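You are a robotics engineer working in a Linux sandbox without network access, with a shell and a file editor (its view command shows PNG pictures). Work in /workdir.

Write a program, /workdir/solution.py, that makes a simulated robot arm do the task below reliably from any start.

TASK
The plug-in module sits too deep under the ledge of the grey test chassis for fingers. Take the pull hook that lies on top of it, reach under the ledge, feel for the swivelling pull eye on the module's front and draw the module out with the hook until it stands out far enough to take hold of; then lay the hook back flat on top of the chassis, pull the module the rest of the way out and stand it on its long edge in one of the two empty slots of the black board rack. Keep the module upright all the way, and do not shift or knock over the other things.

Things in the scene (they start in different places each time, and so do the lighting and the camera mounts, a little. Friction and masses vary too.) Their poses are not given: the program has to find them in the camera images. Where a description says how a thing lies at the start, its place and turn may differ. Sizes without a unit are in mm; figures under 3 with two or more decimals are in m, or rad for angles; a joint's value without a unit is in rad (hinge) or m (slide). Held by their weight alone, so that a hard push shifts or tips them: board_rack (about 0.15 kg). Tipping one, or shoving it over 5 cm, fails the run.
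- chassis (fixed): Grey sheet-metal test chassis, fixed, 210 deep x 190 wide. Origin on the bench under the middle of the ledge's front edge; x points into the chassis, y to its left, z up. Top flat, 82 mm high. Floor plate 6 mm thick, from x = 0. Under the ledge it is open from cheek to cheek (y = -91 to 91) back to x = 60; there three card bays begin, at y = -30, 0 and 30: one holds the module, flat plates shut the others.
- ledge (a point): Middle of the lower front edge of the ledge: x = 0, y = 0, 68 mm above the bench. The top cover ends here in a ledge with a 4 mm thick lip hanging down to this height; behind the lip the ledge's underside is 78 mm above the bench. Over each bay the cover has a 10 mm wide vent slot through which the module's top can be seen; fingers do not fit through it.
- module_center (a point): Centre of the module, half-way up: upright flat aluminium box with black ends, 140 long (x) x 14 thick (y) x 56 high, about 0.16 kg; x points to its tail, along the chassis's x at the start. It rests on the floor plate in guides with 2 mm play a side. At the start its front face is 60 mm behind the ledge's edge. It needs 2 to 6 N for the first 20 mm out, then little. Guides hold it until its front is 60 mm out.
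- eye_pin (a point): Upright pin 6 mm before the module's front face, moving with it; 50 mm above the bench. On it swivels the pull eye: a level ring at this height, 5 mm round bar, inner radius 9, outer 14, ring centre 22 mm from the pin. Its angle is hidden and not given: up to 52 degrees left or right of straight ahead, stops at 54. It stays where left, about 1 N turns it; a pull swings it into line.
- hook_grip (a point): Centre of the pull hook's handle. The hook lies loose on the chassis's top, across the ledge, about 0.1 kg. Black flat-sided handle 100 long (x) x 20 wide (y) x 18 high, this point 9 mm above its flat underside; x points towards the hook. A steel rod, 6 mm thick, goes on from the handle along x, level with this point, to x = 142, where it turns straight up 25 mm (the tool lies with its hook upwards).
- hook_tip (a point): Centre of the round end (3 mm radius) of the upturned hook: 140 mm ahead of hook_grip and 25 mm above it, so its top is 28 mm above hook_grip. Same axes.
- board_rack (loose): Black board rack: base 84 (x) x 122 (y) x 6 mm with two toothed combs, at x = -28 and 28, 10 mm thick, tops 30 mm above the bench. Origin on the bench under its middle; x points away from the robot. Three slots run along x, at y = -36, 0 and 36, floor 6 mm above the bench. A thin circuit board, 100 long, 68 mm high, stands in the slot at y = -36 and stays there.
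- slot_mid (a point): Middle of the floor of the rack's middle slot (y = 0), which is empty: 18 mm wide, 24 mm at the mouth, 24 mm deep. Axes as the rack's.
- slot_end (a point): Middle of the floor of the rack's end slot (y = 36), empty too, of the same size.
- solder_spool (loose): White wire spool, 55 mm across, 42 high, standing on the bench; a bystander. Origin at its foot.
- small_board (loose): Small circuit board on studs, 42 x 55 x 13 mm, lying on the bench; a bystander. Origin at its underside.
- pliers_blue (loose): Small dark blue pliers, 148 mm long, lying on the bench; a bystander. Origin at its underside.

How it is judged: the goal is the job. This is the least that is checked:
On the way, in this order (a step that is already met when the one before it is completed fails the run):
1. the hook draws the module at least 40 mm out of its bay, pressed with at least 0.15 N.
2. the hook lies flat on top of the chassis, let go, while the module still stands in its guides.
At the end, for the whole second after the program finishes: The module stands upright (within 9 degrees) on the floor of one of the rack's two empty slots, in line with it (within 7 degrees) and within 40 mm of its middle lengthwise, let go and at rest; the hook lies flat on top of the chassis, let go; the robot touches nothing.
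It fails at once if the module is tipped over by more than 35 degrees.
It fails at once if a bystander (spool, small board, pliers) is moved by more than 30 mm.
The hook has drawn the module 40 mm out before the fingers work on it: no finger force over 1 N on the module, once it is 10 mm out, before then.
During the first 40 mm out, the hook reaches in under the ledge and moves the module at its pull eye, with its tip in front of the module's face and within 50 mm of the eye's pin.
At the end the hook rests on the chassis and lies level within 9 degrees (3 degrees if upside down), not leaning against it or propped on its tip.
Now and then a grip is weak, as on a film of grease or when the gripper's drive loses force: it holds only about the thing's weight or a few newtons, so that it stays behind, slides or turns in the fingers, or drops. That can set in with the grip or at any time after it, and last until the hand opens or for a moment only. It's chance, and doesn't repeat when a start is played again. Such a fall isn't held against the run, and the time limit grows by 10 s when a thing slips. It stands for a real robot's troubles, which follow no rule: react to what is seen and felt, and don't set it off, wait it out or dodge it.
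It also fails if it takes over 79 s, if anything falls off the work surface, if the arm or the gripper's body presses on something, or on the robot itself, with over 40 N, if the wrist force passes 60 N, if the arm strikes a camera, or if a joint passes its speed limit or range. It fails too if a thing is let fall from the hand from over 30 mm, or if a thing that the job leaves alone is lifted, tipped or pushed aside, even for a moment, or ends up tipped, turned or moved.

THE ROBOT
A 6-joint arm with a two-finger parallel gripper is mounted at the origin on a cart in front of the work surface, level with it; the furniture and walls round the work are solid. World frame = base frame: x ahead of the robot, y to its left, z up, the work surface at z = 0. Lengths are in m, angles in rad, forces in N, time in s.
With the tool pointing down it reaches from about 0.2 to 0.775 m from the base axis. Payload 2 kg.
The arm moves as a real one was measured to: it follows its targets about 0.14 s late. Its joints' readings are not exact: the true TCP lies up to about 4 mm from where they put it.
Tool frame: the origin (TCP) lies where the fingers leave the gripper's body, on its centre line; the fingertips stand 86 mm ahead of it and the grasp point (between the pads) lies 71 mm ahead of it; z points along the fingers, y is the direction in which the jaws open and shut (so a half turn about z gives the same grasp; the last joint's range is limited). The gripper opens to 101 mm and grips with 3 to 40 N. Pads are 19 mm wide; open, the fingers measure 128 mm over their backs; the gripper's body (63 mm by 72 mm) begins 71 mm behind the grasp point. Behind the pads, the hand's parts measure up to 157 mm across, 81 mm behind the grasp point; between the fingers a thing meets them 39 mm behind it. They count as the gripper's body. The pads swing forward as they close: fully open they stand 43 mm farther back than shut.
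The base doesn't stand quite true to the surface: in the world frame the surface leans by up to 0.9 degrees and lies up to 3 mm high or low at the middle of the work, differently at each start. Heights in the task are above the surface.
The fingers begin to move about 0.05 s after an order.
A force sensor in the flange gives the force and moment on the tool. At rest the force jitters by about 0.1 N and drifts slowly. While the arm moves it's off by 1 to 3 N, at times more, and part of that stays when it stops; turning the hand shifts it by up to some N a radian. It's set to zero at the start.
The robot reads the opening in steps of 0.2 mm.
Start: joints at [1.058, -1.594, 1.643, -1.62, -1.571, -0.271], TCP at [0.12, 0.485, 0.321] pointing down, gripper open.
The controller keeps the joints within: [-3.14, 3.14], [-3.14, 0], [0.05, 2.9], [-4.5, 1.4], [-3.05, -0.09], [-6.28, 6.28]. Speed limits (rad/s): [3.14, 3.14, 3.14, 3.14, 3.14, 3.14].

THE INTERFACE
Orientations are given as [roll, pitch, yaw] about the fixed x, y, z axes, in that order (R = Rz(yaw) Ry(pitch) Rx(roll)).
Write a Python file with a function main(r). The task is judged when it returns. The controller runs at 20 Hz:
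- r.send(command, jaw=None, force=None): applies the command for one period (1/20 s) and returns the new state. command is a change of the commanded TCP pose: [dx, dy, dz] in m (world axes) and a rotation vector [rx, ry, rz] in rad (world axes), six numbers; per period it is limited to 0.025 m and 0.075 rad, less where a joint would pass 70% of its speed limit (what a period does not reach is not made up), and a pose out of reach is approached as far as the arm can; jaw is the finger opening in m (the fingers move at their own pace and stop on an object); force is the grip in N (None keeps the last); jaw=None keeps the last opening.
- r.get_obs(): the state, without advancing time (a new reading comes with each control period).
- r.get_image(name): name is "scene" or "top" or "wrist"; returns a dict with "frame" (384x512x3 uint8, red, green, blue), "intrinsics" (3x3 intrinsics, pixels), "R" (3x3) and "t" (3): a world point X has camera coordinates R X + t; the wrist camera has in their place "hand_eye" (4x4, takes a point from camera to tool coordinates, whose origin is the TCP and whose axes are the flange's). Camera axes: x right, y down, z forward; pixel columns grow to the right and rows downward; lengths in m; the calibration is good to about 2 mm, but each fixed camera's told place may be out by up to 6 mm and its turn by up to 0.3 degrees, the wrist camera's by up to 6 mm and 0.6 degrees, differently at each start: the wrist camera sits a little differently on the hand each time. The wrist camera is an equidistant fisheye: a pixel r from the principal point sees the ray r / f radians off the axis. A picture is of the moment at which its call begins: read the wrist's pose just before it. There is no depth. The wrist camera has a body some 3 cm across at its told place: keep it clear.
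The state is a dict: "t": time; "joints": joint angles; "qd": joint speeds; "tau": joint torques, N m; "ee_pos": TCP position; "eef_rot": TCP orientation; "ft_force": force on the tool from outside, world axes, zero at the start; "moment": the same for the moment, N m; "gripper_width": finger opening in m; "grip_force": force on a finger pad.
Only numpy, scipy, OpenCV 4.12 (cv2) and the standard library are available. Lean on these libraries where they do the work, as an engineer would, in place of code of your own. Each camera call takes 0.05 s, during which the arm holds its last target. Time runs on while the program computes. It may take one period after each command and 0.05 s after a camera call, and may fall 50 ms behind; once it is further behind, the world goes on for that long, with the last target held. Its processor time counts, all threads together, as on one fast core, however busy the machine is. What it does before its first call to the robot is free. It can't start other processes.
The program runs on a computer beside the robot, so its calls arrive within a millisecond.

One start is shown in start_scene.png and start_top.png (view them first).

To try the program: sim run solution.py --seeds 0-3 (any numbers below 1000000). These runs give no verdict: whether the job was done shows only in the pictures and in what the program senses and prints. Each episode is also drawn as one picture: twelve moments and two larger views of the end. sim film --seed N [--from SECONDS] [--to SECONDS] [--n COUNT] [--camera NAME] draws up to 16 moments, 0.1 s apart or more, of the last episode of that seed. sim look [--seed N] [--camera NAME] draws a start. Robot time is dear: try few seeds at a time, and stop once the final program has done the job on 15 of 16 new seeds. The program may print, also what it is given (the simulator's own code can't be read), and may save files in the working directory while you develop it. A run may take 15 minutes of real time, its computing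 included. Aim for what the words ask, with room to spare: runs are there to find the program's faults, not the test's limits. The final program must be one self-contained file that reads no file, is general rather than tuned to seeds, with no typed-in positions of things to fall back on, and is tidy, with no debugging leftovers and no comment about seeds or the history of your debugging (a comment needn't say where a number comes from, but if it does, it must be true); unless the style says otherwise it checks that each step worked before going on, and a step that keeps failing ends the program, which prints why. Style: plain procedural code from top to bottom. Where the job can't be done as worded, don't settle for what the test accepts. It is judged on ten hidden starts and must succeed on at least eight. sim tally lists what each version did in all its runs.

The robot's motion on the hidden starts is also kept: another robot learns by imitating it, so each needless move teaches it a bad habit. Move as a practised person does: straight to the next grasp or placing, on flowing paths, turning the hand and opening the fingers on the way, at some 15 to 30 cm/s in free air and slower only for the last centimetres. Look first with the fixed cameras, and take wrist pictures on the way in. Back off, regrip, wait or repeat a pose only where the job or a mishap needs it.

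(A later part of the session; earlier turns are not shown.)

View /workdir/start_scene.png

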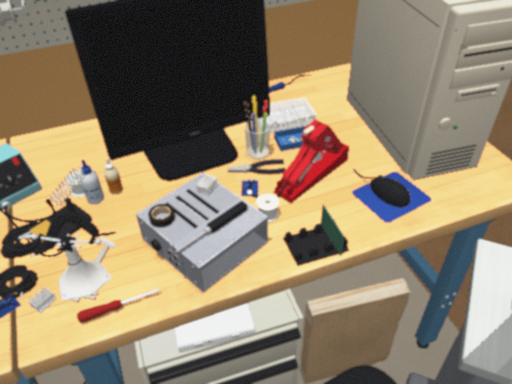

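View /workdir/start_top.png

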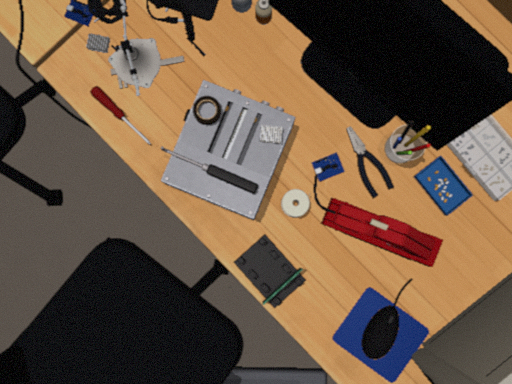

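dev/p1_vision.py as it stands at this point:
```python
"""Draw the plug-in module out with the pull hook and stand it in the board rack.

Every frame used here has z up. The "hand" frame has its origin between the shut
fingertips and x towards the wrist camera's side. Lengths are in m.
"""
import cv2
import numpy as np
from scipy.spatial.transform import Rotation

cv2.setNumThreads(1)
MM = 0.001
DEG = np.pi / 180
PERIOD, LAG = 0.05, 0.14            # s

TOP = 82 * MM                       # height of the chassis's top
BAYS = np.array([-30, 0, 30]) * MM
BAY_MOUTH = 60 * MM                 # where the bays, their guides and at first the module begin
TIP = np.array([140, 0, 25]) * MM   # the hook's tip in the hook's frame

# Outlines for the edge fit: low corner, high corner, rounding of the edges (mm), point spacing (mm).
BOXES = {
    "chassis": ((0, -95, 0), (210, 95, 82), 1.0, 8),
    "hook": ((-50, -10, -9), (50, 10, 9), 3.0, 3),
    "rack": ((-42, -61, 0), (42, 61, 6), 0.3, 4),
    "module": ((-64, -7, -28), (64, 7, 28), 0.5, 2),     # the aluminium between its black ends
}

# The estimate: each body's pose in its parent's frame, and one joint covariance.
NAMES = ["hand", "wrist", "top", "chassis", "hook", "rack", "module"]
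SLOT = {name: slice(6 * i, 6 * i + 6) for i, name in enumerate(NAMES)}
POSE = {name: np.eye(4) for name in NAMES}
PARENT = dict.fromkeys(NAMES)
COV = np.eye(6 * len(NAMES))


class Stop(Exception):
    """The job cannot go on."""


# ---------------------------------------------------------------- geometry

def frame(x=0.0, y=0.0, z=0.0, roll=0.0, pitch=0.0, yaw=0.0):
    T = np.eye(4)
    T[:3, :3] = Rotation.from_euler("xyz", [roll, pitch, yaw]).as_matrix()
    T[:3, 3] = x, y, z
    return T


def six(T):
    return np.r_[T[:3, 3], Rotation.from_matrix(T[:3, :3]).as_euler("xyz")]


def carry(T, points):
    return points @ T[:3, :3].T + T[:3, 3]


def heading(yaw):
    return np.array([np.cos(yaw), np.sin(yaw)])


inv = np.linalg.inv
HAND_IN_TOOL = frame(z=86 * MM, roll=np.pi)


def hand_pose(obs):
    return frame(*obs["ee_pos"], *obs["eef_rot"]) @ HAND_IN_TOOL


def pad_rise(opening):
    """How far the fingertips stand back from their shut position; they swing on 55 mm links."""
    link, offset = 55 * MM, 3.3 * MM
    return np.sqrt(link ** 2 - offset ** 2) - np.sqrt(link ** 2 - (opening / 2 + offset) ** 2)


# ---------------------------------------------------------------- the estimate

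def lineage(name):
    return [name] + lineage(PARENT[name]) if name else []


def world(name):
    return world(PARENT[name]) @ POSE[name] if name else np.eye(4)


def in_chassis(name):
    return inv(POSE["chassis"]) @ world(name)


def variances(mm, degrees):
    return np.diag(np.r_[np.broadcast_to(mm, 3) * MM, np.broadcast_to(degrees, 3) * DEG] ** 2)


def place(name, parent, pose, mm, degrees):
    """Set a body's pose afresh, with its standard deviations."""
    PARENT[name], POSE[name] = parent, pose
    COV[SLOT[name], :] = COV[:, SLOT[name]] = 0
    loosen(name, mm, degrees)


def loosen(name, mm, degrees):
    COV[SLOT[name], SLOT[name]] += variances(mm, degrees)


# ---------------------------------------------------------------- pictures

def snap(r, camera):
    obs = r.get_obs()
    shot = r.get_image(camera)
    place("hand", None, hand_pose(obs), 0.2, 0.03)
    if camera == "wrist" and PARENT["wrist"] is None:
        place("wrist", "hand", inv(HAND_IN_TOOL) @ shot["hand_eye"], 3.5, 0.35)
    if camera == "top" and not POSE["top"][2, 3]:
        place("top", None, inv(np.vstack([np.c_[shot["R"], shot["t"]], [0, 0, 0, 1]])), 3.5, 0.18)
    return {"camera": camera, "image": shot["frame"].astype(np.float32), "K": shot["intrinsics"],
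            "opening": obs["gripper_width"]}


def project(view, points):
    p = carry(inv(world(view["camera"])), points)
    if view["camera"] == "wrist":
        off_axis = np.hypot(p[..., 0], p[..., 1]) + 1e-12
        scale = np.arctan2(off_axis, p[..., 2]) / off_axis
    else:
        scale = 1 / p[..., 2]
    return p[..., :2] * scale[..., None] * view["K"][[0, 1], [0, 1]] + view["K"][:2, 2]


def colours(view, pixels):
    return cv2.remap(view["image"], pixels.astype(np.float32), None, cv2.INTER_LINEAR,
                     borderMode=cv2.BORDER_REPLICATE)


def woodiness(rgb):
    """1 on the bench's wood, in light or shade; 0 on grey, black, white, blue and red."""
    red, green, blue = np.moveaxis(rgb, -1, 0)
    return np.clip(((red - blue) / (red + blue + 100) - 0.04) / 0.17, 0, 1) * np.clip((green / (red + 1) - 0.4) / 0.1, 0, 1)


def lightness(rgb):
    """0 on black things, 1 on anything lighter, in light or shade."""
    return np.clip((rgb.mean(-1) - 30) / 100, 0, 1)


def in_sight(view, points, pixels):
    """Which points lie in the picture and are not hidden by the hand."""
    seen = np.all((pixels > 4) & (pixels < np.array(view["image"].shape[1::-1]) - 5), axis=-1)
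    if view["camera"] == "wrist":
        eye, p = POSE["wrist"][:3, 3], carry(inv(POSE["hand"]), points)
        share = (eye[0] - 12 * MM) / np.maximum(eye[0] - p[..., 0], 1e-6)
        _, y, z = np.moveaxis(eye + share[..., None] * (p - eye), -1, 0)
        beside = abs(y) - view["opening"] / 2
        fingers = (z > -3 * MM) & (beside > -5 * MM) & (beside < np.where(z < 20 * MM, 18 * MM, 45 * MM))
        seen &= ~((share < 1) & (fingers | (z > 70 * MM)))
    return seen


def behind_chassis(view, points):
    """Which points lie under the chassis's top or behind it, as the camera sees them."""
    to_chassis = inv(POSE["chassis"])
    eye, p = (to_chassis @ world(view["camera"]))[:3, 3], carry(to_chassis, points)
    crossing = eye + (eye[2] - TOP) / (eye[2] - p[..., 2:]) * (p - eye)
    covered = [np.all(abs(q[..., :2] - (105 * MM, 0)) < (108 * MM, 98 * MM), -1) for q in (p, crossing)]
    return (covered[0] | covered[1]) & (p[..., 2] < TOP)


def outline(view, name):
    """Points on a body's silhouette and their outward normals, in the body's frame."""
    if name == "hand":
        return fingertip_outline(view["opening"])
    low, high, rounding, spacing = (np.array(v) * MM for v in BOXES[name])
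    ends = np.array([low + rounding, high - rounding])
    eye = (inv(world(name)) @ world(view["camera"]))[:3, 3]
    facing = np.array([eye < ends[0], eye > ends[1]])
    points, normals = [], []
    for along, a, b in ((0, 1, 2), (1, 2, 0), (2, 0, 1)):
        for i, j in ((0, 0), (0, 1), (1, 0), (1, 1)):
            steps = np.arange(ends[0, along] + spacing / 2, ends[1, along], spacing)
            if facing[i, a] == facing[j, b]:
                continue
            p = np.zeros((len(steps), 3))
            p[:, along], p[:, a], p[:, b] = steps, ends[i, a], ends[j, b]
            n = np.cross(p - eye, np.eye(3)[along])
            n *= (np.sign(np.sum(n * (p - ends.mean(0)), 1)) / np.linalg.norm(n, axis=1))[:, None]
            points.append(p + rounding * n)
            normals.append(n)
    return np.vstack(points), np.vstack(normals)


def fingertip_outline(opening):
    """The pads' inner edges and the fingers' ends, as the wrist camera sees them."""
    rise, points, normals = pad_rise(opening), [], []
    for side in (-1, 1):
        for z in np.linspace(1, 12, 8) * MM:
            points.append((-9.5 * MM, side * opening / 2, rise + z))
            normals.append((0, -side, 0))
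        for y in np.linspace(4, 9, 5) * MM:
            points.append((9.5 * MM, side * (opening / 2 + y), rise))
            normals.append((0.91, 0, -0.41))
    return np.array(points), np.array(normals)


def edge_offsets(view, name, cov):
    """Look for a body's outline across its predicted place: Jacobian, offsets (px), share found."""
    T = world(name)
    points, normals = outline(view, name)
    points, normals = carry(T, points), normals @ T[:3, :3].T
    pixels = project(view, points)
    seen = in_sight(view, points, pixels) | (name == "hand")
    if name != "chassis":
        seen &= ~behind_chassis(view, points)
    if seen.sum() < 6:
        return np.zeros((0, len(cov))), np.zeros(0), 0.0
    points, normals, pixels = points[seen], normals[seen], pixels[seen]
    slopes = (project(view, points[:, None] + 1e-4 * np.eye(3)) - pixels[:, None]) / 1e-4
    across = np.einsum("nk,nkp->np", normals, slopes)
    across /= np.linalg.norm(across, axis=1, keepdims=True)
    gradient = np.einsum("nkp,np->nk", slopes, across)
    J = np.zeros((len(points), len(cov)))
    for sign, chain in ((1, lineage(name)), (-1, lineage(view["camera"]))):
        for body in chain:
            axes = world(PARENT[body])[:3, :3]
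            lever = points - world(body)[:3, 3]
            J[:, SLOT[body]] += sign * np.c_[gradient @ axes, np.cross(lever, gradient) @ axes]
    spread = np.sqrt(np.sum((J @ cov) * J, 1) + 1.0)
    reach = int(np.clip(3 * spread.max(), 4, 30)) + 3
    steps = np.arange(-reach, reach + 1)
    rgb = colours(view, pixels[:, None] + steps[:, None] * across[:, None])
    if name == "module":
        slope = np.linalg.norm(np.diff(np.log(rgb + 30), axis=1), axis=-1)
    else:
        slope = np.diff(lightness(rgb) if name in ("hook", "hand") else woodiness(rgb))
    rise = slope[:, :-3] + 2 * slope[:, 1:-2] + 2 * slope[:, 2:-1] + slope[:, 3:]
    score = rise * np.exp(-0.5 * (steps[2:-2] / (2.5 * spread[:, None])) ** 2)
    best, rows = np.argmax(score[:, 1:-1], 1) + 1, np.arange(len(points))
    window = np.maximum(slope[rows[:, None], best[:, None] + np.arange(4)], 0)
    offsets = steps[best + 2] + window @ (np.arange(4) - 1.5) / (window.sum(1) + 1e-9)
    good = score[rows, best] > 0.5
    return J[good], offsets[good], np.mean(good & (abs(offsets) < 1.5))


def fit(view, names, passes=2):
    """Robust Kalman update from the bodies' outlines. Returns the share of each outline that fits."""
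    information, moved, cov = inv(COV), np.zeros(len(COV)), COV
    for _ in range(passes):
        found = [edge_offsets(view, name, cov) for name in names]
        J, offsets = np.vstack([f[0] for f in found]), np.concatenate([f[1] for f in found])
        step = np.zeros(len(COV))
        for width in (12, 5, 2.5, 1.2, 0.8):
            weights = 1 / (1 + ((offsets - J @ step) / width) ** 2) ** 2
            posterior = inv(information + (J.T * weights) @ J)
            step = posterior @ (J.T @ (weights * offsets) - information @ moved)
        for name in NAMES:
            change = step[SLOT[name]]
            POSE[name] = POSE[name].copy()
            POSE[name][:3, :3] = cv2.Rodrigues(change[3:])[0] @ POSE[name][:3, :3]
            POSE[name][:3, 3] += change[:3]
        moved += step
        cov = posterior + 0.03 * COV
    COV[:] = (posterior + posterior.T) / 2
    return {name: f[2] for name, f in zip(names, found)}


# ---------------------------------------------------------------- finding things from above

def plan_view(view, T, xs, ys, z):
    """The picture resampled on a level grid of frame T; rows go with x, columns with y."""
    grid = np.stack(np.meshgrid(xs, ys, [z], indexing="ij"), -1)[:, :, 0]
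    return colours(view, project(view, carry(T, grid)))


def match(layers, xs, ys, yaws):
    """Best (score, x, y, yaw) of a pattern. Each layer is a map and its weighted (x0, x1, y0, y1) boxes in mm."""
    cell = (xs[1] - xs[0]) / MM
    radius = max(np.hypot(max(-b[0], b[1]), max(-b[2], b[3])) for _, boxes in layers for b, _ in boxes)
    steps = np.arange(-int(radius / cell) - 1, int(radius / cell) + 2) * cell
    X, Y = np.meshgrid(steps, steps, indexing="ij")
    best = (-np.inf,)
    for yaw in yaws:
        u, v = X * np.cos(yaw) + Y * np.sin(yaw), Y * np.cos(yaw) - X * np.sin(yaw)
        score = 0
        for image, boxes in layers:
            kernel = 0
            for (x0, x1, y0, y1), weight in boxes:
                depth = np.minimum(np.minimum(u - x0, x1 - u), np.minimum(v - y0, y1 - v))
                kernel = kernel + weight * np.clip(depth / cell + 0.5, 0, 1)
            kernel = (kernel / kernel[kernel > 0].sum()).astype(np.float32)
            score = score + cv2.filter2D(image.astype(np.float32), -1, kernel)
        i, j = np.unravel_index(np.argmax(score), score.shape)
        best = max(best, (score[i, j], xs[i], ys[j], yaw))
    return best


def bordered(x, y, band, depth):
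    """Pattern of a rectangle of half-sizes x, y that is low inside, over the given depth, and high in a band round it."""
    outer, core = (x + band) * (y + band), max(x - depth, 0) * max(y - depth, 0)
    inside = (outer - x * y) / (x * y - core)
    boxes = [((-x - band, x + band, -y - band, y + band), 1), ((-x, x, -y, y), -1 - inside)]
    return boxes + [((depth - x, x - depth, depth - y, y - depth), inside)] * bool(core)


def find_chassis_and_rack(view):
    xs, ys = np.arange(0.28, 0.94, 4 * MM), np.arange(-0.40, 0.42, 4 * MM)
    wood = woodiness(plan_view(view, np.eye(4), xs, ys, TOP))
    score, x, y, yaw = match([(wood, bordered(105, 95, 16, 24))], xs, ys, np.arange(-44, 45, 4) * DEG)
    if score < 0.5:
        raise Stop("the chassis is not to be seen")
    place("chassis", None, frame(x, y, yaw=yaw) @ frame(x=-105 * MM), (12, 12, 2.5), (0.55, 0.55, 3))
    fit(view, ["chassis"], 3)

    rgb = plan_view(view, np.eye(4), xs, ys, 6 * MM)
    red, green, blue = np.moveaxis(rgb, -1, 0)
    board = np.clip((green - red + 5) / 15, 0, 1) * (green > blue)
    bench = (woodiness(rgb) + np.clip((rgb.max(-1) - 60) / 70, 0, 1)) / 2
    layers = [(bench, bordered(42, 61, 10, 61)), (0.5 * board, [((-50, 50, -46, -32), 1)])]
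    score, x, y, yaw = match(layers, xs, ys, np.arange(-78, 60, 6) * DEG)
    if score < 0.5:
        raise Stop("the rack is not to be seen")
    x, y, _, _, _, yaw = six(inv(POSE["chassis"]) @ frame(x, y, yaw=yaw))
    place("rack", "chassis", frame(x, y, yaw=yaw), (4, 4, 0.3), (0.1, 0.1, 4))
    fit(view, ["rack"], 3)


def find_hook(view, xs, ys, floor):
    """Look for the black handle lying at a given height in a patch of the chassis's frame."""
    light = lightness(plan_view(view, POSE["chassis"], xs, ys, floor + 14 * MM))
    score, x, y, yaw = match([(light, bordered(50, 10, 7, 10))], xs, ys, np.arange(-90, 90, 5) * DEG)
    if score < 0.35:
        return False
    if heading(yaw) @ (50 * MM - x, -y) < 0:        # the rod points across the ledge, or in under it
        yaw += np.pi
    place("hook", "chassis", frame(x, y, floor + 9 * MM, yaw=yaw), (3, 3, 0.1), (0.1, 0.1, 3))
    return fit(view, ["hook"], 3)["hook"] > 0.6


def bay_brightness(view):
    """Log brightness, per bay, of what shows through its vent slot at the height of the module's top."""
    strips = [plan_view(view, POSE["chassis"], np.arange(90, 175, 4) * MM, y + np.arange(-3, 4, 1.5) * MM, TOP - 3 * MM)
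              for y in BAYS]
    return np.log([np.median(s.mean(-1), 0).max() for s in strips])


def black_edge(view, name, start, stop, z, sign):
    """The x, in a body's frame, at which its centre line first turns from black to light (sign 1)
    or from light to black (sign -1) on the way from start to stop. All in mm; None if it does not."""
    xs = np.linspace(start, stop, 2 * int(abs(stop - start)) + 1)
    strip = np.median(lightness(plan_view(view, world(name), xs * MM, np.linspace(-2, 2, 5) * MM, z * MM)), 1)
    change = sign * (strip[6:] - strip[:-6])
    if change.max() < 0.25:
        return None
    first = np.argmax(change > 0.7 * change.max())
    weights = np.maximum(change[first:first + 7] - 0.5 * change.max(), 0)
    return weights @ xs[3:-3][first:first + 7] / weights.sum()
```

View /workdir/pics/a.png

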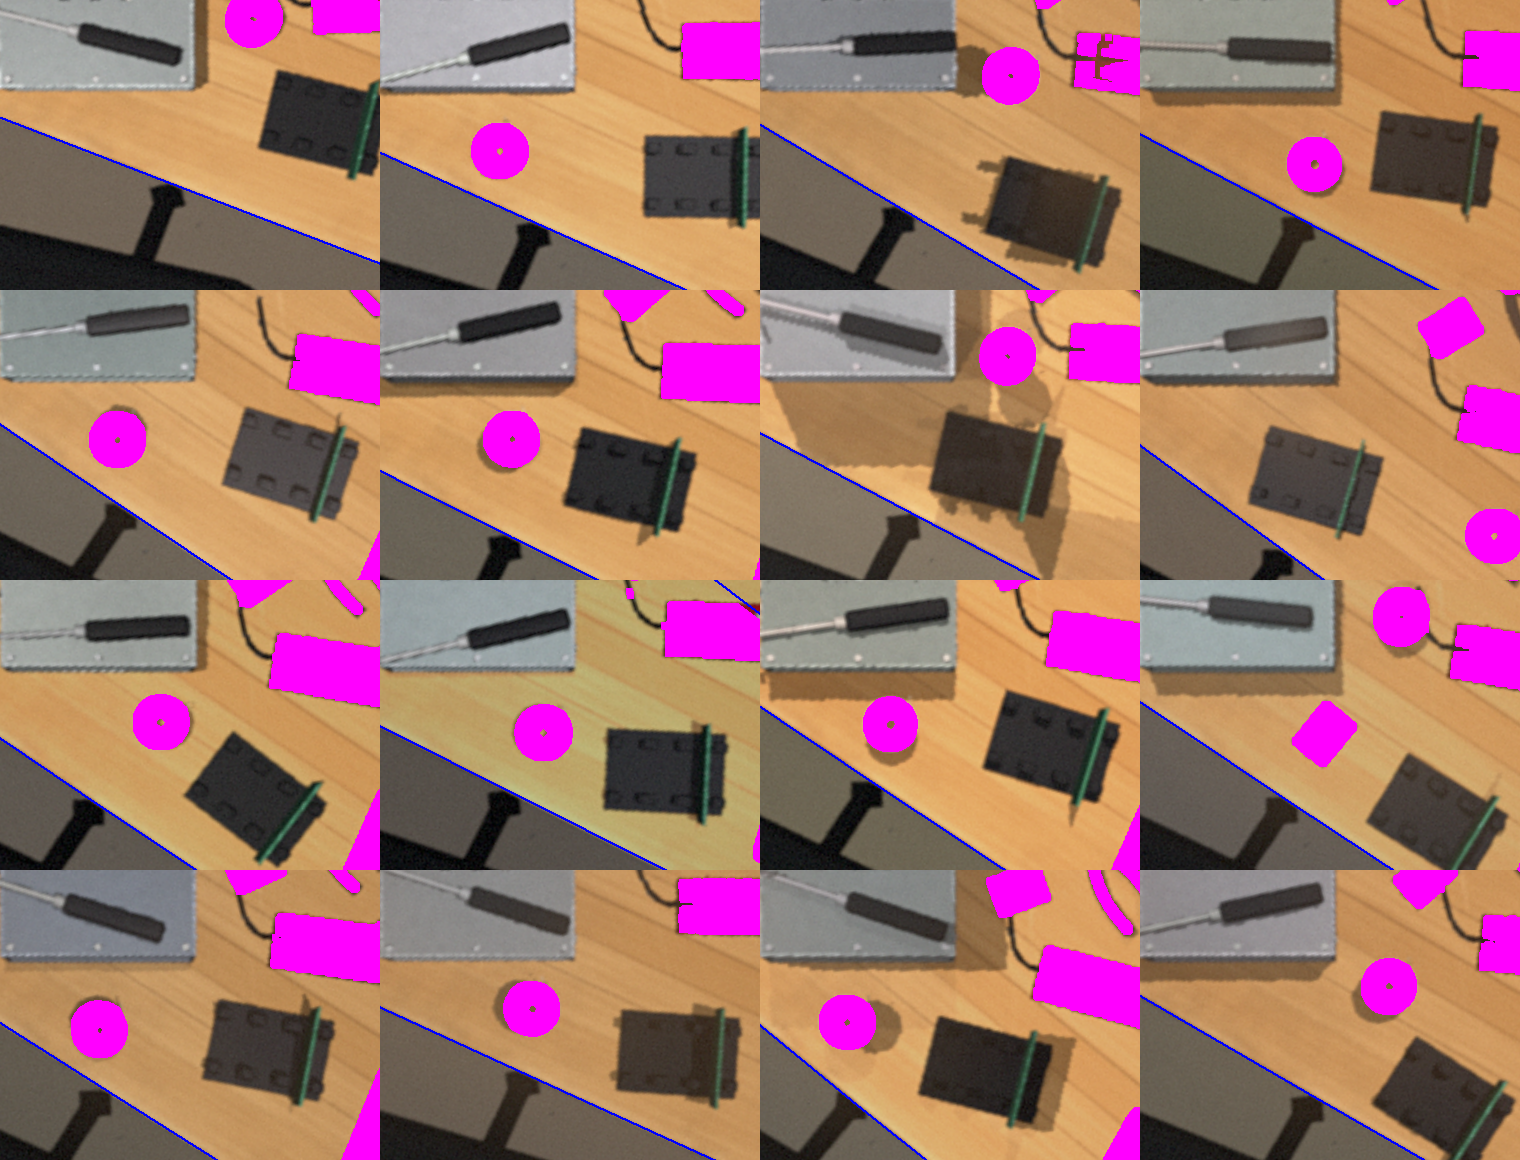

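```bash
cd /workdir/dev; cat > run.sh <<'E'
#!/bin/bash
# usage: run.sh seeds [extra.py]
cd /workdir/dev; (cat p1_vision.py p2_task.py rec.py; [ -n "$2" ] && cat $2; ) | sed 's/^cv2.setNumThreads(1)/cv2.setNumThreads(1); np.set_printoptions(precision=3,suppress=True,linewidth=250,legacy="1.25")/' > try.py
cd ..; sim run dev/try.py --seeds $1 | tee dev/last.txt
E
chmod +x run.sh; time ./run.sh 0,1,2,12
```

```text
seed 0: ran (22.18 s, 0.13 s of it while the program computed)
  peaks (forces smoothed over 0.04 s; joint_speed as a share of its limit): {'wrist_N': 25.11, 'joint_speed': 0.42}
  printed:
    REC 41108
    DBG plan {'bay': -0.03, 'swing': 0.0, 'drawn': -0.044, 'side': 1, 'pivot': 0, 'slant': 0.0} 0.08950000256299973 0.056906955808401105
    DBG touch 7.7833 [-0.013 -0.007] [-0.021  0.007]
    DBG pull None 10.6833 [-0.   0.1  0.2  0.2  0.1  0.3  0.1  2.1  1.9  1.7  2.3  2.4  2.2  1.   0.7  1.3  1.   0.8  0.7  0.6  0.6  1.2  1.   0.7  0.5  0.5  0.2  0.4]
    DBG module {'chassis': 0.7962962962962963, 'module': 0.8958333333333334} 0.005449405047060509 [ 25.706 -30.003  34.05   -1.108   0.006  18.899]
    DBG module {'chassis': 0.8545454545454545, 'module': 0.8823529411764706} 0.005450114831869648 [ 25.485 -30.164  34.091  -1.768   0.02   15.86 ]
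    DBG module {'chassis': 0.7924528301886793, 'module': 0.84375} 0.005773929435749146 [ 25.221 -30.219  34.136  -2.185   0.036  14.874]
    DBG carry 17.0833 -1 0.0008155837922924576 {'chassis': 0.6346153846153846, 'rack': 0.7204301075268817} [ -34.336 -229.509   -0.104    0.014   -0.267 -245.199]
    DBG carry 17.3833 -1 0.0005216666101591727 {'chassis': 0.7446808510638298, 'rack': 0.75} [ -34.453 -230.156   -0.324    0.009   -0.592 -244.89 ]
    DBG carry 17.6833 -1 0.0005298215165955398 {'chassis': 0.9454545454545454, 'rack': 0.8414634146341463} [ -34.511 -230.768   -0.588    0.008   -0.426 -245.093]
    DBG carry 18.0333 1 -0.0035538285904837255 {'chassis': 0.9555555555555556, 'rack': 0.8518518518518519} [ -34.054 -231.037   -0.705   -0.011   -0.2   -245.486]
    DBG carry 18.3333 1 -0.0035577940047352356 {'chassis': 0.9333333333333333, 'rack': 0.6730769230769231} [ -33.983 -231.148   -0.995   -0.064    0.151 -245.517]
    DBG carry 18.6333 1 -0.003551780112936548 {'chassis': 1.0, 'rack': 0.67} [ -34.18  -230.605   -1.176    0.238    0.405 -245.085]
    DBG carry 18.9333 1 -0.0035428582191413156 {'chassis': 1.0, 'rack': 0.4326923076923077} [ -34.404 -230.714   -1.354    0.26     0.285 -245.186]
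    DBG carry 19.2833 1 -0.0035303095346002848 {'chassis': 1.0, 'rack': 0.6470588235294118} [ -34.311 -229.908   -1.11    -0.048   -0.01  -245.23 ]
    DBG carry 19.5833 1 -0.0035406735936834507 {'chassis': 1.0, 'rack': 0.5294117647058824} [ -34.285 -229.603   -1.093   -0.133   -0.141 -245.345]
    DBG end {'rack': 0.7058823529411765, 'module': 0.9565217391304348} -0.0007098246889456275 0.03560028314932623 0.15487871552762636 -0.0020878577064564396 20.8333
    The module stands in the rack's end slot and the hook lies on the chassis.
seed 1: ran (31.88 s, 0.13 s of it while the program computed)
  peaks (forces smoothed over 0.04 s; joint_speed as a share of its limit): {'wrist_N': 16.93, 'joint_speed': 0.38}
  printed:
    REC 36457
    DBG plan {'bay': 0.0, 'swing': 0.0, 'drawn': -0.044, 'side': 1, 'pivot': 0, 'slant': 0.0} 0.09950000792741776 0.04254345047473908
    DBG touch 8.2833 [-0.013 -0.001] [-0.017  0.014]
    DBG pull None 11.2833 [-0.   0.1  0.2  0.1  0.   0.2  0.1  2.4  1.9  1.8  2.   2.   2.1  2.1  0.7  1.1  1.4  0.9  0.4  0.4  0.4  0.9  0.7  0.5  0.4  0.4  0.4  0.8  0.2 -0.1]
    DBG module {'chassis': 0.8793103448275862, 'module': 0.8125} 0.0037672752907103872 [26.011 -1.884 33.99   0.24  -0.019 22.317]
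    DBG module {'chassis': 0.8909090909090909, 'module': 0.7708333333333334} 0.0039862299798591036 [26.011 -1.795 33.975  2.509 -0.097 24.075]
    DBG module {'chassis': 0.7735849056603774, 'module': 0.8604651162790697} 0.0038587537133256762 [26.024 -1.703 33.957  3.098 -0.145 26.09 ]
    DBG carry 18.0833 -1 0.00040868963269472403 {'chassis': 0.8269230769230769, 'rack': 0.775} [ -94.614 -186.586    0.094    0.163   -0.033 -465.299]
    Taking a new grip on the module: slipped
    DBG carry 20.3333 -1 0.00030061722059866015 {'chassis': 0.7884615384615384, 'rack': 0.7209302325581395} [ -94.884 -186.668    0.146    0.232   -0.042 -465.334]
    DBG carry 20.6333 -1 0.00031981819693725555 {'chassis': 0.8913043478260869, 'rack': 0.3225806451612903} [ -94.85  -186.71     0.153    0.241   -0.047 -465.303]
    DBG carry 20.9333 -1 0.00034239686121883043 {'chassis': 0.8857142857142857, 'rack': 0.1414141414141414} [ -94.792 -186.727    0.161    0.231   -0.059 -464.997]
    DBG carry 21.2833 1 -0.004034968799312679 {'chassis': 0.9782608695652174, 'rack': 0.16346153846153846} [ -95.026 -186.671    0.074    0.204    0.002 -464.826]
    Taking a new grip on the module: slipped
    DBG carry 24.8833 1 0.0008228805246775579 {'chassis': 0.9487179487179487, 'rack': 0.1643835616438356} [ -95.031 -186.653    0.044    0.185    0.03  -464.819]
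    DBG carry 25.1833 1 0.04342345540219844 {'chassis': 0.918918918918919, 'rack': 0.12244897959183673} [ -94.93  -186.704    0.023    0.186    0.056 -464.904]
    Taking a new grip on the module: slipped
    DBG carry 27.9333 1 0.00019862669547119084 {'chassis': 0.9411764705882353, 'rack': 0.3670886075949367} [ -94.687 -186.654   -0.075    0.253   -0.091 -465.24 ]
    DBG carry 28.2833 1 0.0001973743838047284 {'chassis': 0.9743589743589743, 'rack': 0.3409090909090909} [ -94.685 -186.74    -0.186    0.281   -0.288 -465.587]
    DBG carry 28.5833 1 0.00020439624983764303 {'chassis': 0.9512195121951219, 'rack': 0.2926829268292683} [ -94.793 -186.693   -0.159    0.311   -0.335 -465.269]
    DBG carry 28.8833 1 0.0001562563206634593 {'chassis': 0.8913043478260869, 'rack': 0.7162162162162162} [ -94.742 -186.145   -0.888    1.794    0.044 -465.934]
    DBG carry 29.1833 1 0.0001826555117101947 {'chassis': 0.9318181818181818, 'rack': 0.7222222222222222} [ -94.833 -186.278   -0.956    1.653    0.096 -466.441]
    DBG end {'rack': 0.5274725274725275, 'module': 0.8645833333333334} 0.002785775726372036 0.03576859282682321 0.2922521567404063 -0.0025556135424891907 30.5333
    The module stands in the rack's end slot and the hook lies on the chassis.
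seed 2: ran (24.57 s, 0.28 s of it while the program computed)
  peaks (forces smoothed over 0.04 s; joint_speed as a share of its limit): {'wrist_N': 26.2, 'joint_speed': 0.41}
  printed:
    REC 48863
    DBG plan {'bay': -0.03, 'swing': 0.0, 'drawn': -0.044, 'side': 1, 'pivot': 0, 'slant': 0.0} 0.0925000011920929 0.057171250253915784
    DBG touch 7.8917 [-0.013 -0.013] [-0.022 -0.   ]
    DBG pull None 10.6917 [-0.1  0.1  0.4  0.3  0.7  0.8  1.5  1.7  1.6  1.5  2.   2.   0.6  0.8  0.7  0.5  1.1  0.9  0.6  0.4  0.4  1.   0.8  0.5  0.4  0.3  0. ]
    DBG module {'chassis': 0.8596491228070176, 'module': 0.8125} 0.003977962918102051 [ 26.006 -28.811  33.988  -0.128  -0.022 -21.982]
    DBG module {'chassis': 0.8363636363636363, 'module': 0.8125} 0.003992245976112287 [ 26.001 -29.202  33.96   -0.121  -0.07  -27.791]
    DBG module {'chassis': 0.6666666666666666, 'module': 0.8} 0.0035011713152499555 [ 26.026 -29.16   33.92   -0.192  -0.136 -26.609]
    DBG carry 17.5417 -1 -1.052218143911432e-06 {'chassis': 0.7547169811320755, 'rack': 0.7213114754098361} [ -70.556 -234.029    0.056    0.043   -0.1      6.819]
    DBG carry 17.8417 -1 6.680431572490875e-06 {'chassis': 0.7959183673469388, 'rack': 0.696969696969697} [ -70.703 -233.972    0.05     0.035   -0.112    7.227]
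    DBG carry 18.1917 -1 6.482332911190269e-06 {'chassis': 0.9142857142857143, 'rack': 0.6987951807228916} [ -70.498 -233.956   -0.05    -0.068   -0.169    7.307]
    DBG carry 18.4917 1 -0.004132391542719169 {'chassis': 0.9347826086956522, 'rack': 0.8571428571428571} [ -70.196 -234.328   -0.373   -0.089   -0.81     6.886]
    Taking a new grip on the module: slipped
    DBG carry 21.9417 1 0.0005834317164881356 {'chassis': 0.9736842105263158, 'rack': 0.5961538461538461} [ -70.398 -234.555   -0.57    -0.398   -0.75     7.054]
    DBG carry 22.2417 1 0.0006342715670540287 {'chassis': 1.0, 'rack': 0.6346153846153846} [ -70.517 -234.404   -0.682   -0.451   -0.889    7.062]
    DBG carry 22.5417 1 0.0006456661479903403 {'chassis': 1.0, 'rack': 0.36585365853658536} [ -70.67  -234.404   -0.677   -0.459   -0.918    7.045]
    DBG carry 22.8417 1 0.000658560072861846 {'chassis': 1.0, 'rack': 0.6805555555555556} [ -70.848 -233.208   -0.711    0.898   -0.867    6.732]
    Taking a new grip on the module: caught
    Stopped: the module has slipped and there is nowhere to stand it for a new grip
seed 12: ran (32.83 s, 0.13 s of it while the program computed)
  peaks (forces smoothed over 0.04 s; joint_speed as a share of its limit): {'wrist_N': 26.68, 'joint_speed': 0.42}
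  printed:
    REC 9390
    DBG plan {'bay': 0.0, 'swing': -0.15707963267948966, 'drawn': -0.028, 'side': -1, 'pivot': 0, 'slant': -0.6108652381980153} 0.0034710485488176346 0.009379641644656659
    DBG touch 9.4333 [-0.013 -0.002] [-0.013 -0.018]
    DBG pull None 12.3833 [0.1 0.1 0.2 0.1 0.2 0.1 1.5 1.7 1.6 1.6 2.  1.9 1.9 1.9 1.9 0.8 1.1 1.3 1.3 1.  0.9 1.5 1.4 1.3 1.2 1.4 1.4 3.1 1.6]
    DBG module {'chassis': 0.8448275862068966, 'module': 1.0} -4.2101100914209154e-05 [ 44.792   3.779  33.987  -0.36   -0.038 -77.79 ]
    DBG module {'chassis': 0.9074074074074074, 'module': 1.0} 3.940715729720523e-05 [ 44.857   3.729  33.974  -0.325  -0.041 -78.594]
    DBG module {'chassis': 0.9038461538461539, 'module': 1.0} -9.942707885969071e-06 [ 44.857   3.539  33.966  -0.002  -0.036 -82.692]
    DBG carry 20.3833 -1 0.0004353035572182478 {'chassis': 0.7843137254901961, 'rack': 1.0} [ -88.198 -227.152    0.038    0.071   -0.055  -17.45 ]
    Taking a new grip on the module: slipped
    DBG carry 22.5833 -1 0.0002601963288600473 {'chassis': 0.7843137254901961, 'rack': 1.0} [ -88.317 -227.153    0.062    0.099   -0.087  -17.321]
    DBG carry 22.8833 -1 0.0004467237436283185 {'chassis': 0.8163265306122449, 'rack': 1.0} [ -88.337 -227.168    0.071    0.087   -0.084  -17.967]
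    DBG carry 23.1833 -1 0.0004505754878835546 {'chassis': 0.8695652173913043, 'rack': 0.8541666666666666} [ -88.445 -227.134    0.084    0.043   -0.014  -18.273]
    DBG carry 23.5333 -1 0.00045455299229902127 {'chassis': 0.8604651162790697, 'rack': 0.7} [ -88.42  -227.086    0.102    0.021    0.117  -18.372]
    DBG carry 23.8333 -1 0.00039544087400302175 {'chassis': 0.918918918918919, 'rack': 0.7543859649122807} [ -88.279 -227.081    0.093   -0.018    0.16   -18.418]
    DBG carry 24.1333 -1 0.0004154901661632735 {'chassis': 0.9069767441860465, 'rack': 0.74} [ -88.235 -227.224   -0.015   -0.11     0.046  -18.542]
    DBG carry 24.4333 1 -0.0043436083705386255 {'chassis': 0.8571428571428571, 'rack': 0.6612903225806451} [ -88.191 -227.419   -0.233   -0.201   -0.118  -18.495]
    Taking a new grip on the module: slipped
    DBG carry 28.1333 1 0.000388505948382246 {'chassis': 0.90625, 'rack': 1.0} [ -88.472 -227.42    -0.139   -0.124   -0.28   -18.768]
    DBG carry 28.4333 1 0.0003876064424268435 {'chassis': 0.7674418604651163, 'rack': 0.8478260869565217} [ -88.509 -227.495   -0.109   -0.12    -0.176  -18.709]
    DBG carry 28.7833 1 0.0002951696092001015 {'chassis': 0.9473684210526315, 'rack': 0.6144578313253012} [ -88.417 -227.562   -0.235   -0.174   -0.558  -18.846]
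    DBG carry 29.0833 1 0.0003752591163025585 {'chassis': 1.0, 'rack': 0.5164835164835165} [ -88.308 -227.416   -0.257   -0.066   -0.745  -18.695]
    DBG carry 29.3833 1 0.00045348350316902497 {'chassis': 1.0, 'rack': 0.5569620253164557} [ -88.288 -227.391   -0.199   -0.006   -0.819  -18.283]
    DBG carry 29.6833 1 0.0004990332164633742 {'chassis': 1.0, 'rack': 0.684931506849315} [ -88.379 -227.364   -0.578    1.019   -0.489  -18.587]
    DBG carry 30.0333 1 0.0005090096784966107 {'chassis': 1.0, 'rack': 0.6811594202898551} [ -88.385 -227.567   -0.696    1.066   -0.419  -18.626]
    DBG carry 30.3333 1 0.0005032205845851934 {'chassis': 1.0, 'rack': 0.4492753623188406} [ -88.299 -227.827   -0.522    0.722   -0.441  -18.433]
    DBG end {'rack': 0.5194805194805194, 'module': 0.9234972677595629} -0.001406356523894453 0.03565503868258843 0.35745202379231295 0.002402208511403586 31.4833
    The module stands in the rack's end slot and the hook lies on the chassis.
seed 0 drawn, picture: /workdir/pics/film_50_0.png
seed 1 drawn, picture: /workdir/pics/film_50_1.png
seed 2 drawn, picture: /workdir/pics/film_50_2.png
seed 12 drawn, picture: /workdir/pics/film_50_12.png
4 run

real	2m22.142s
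user	0m0.060s
sys	0m0.016s
```

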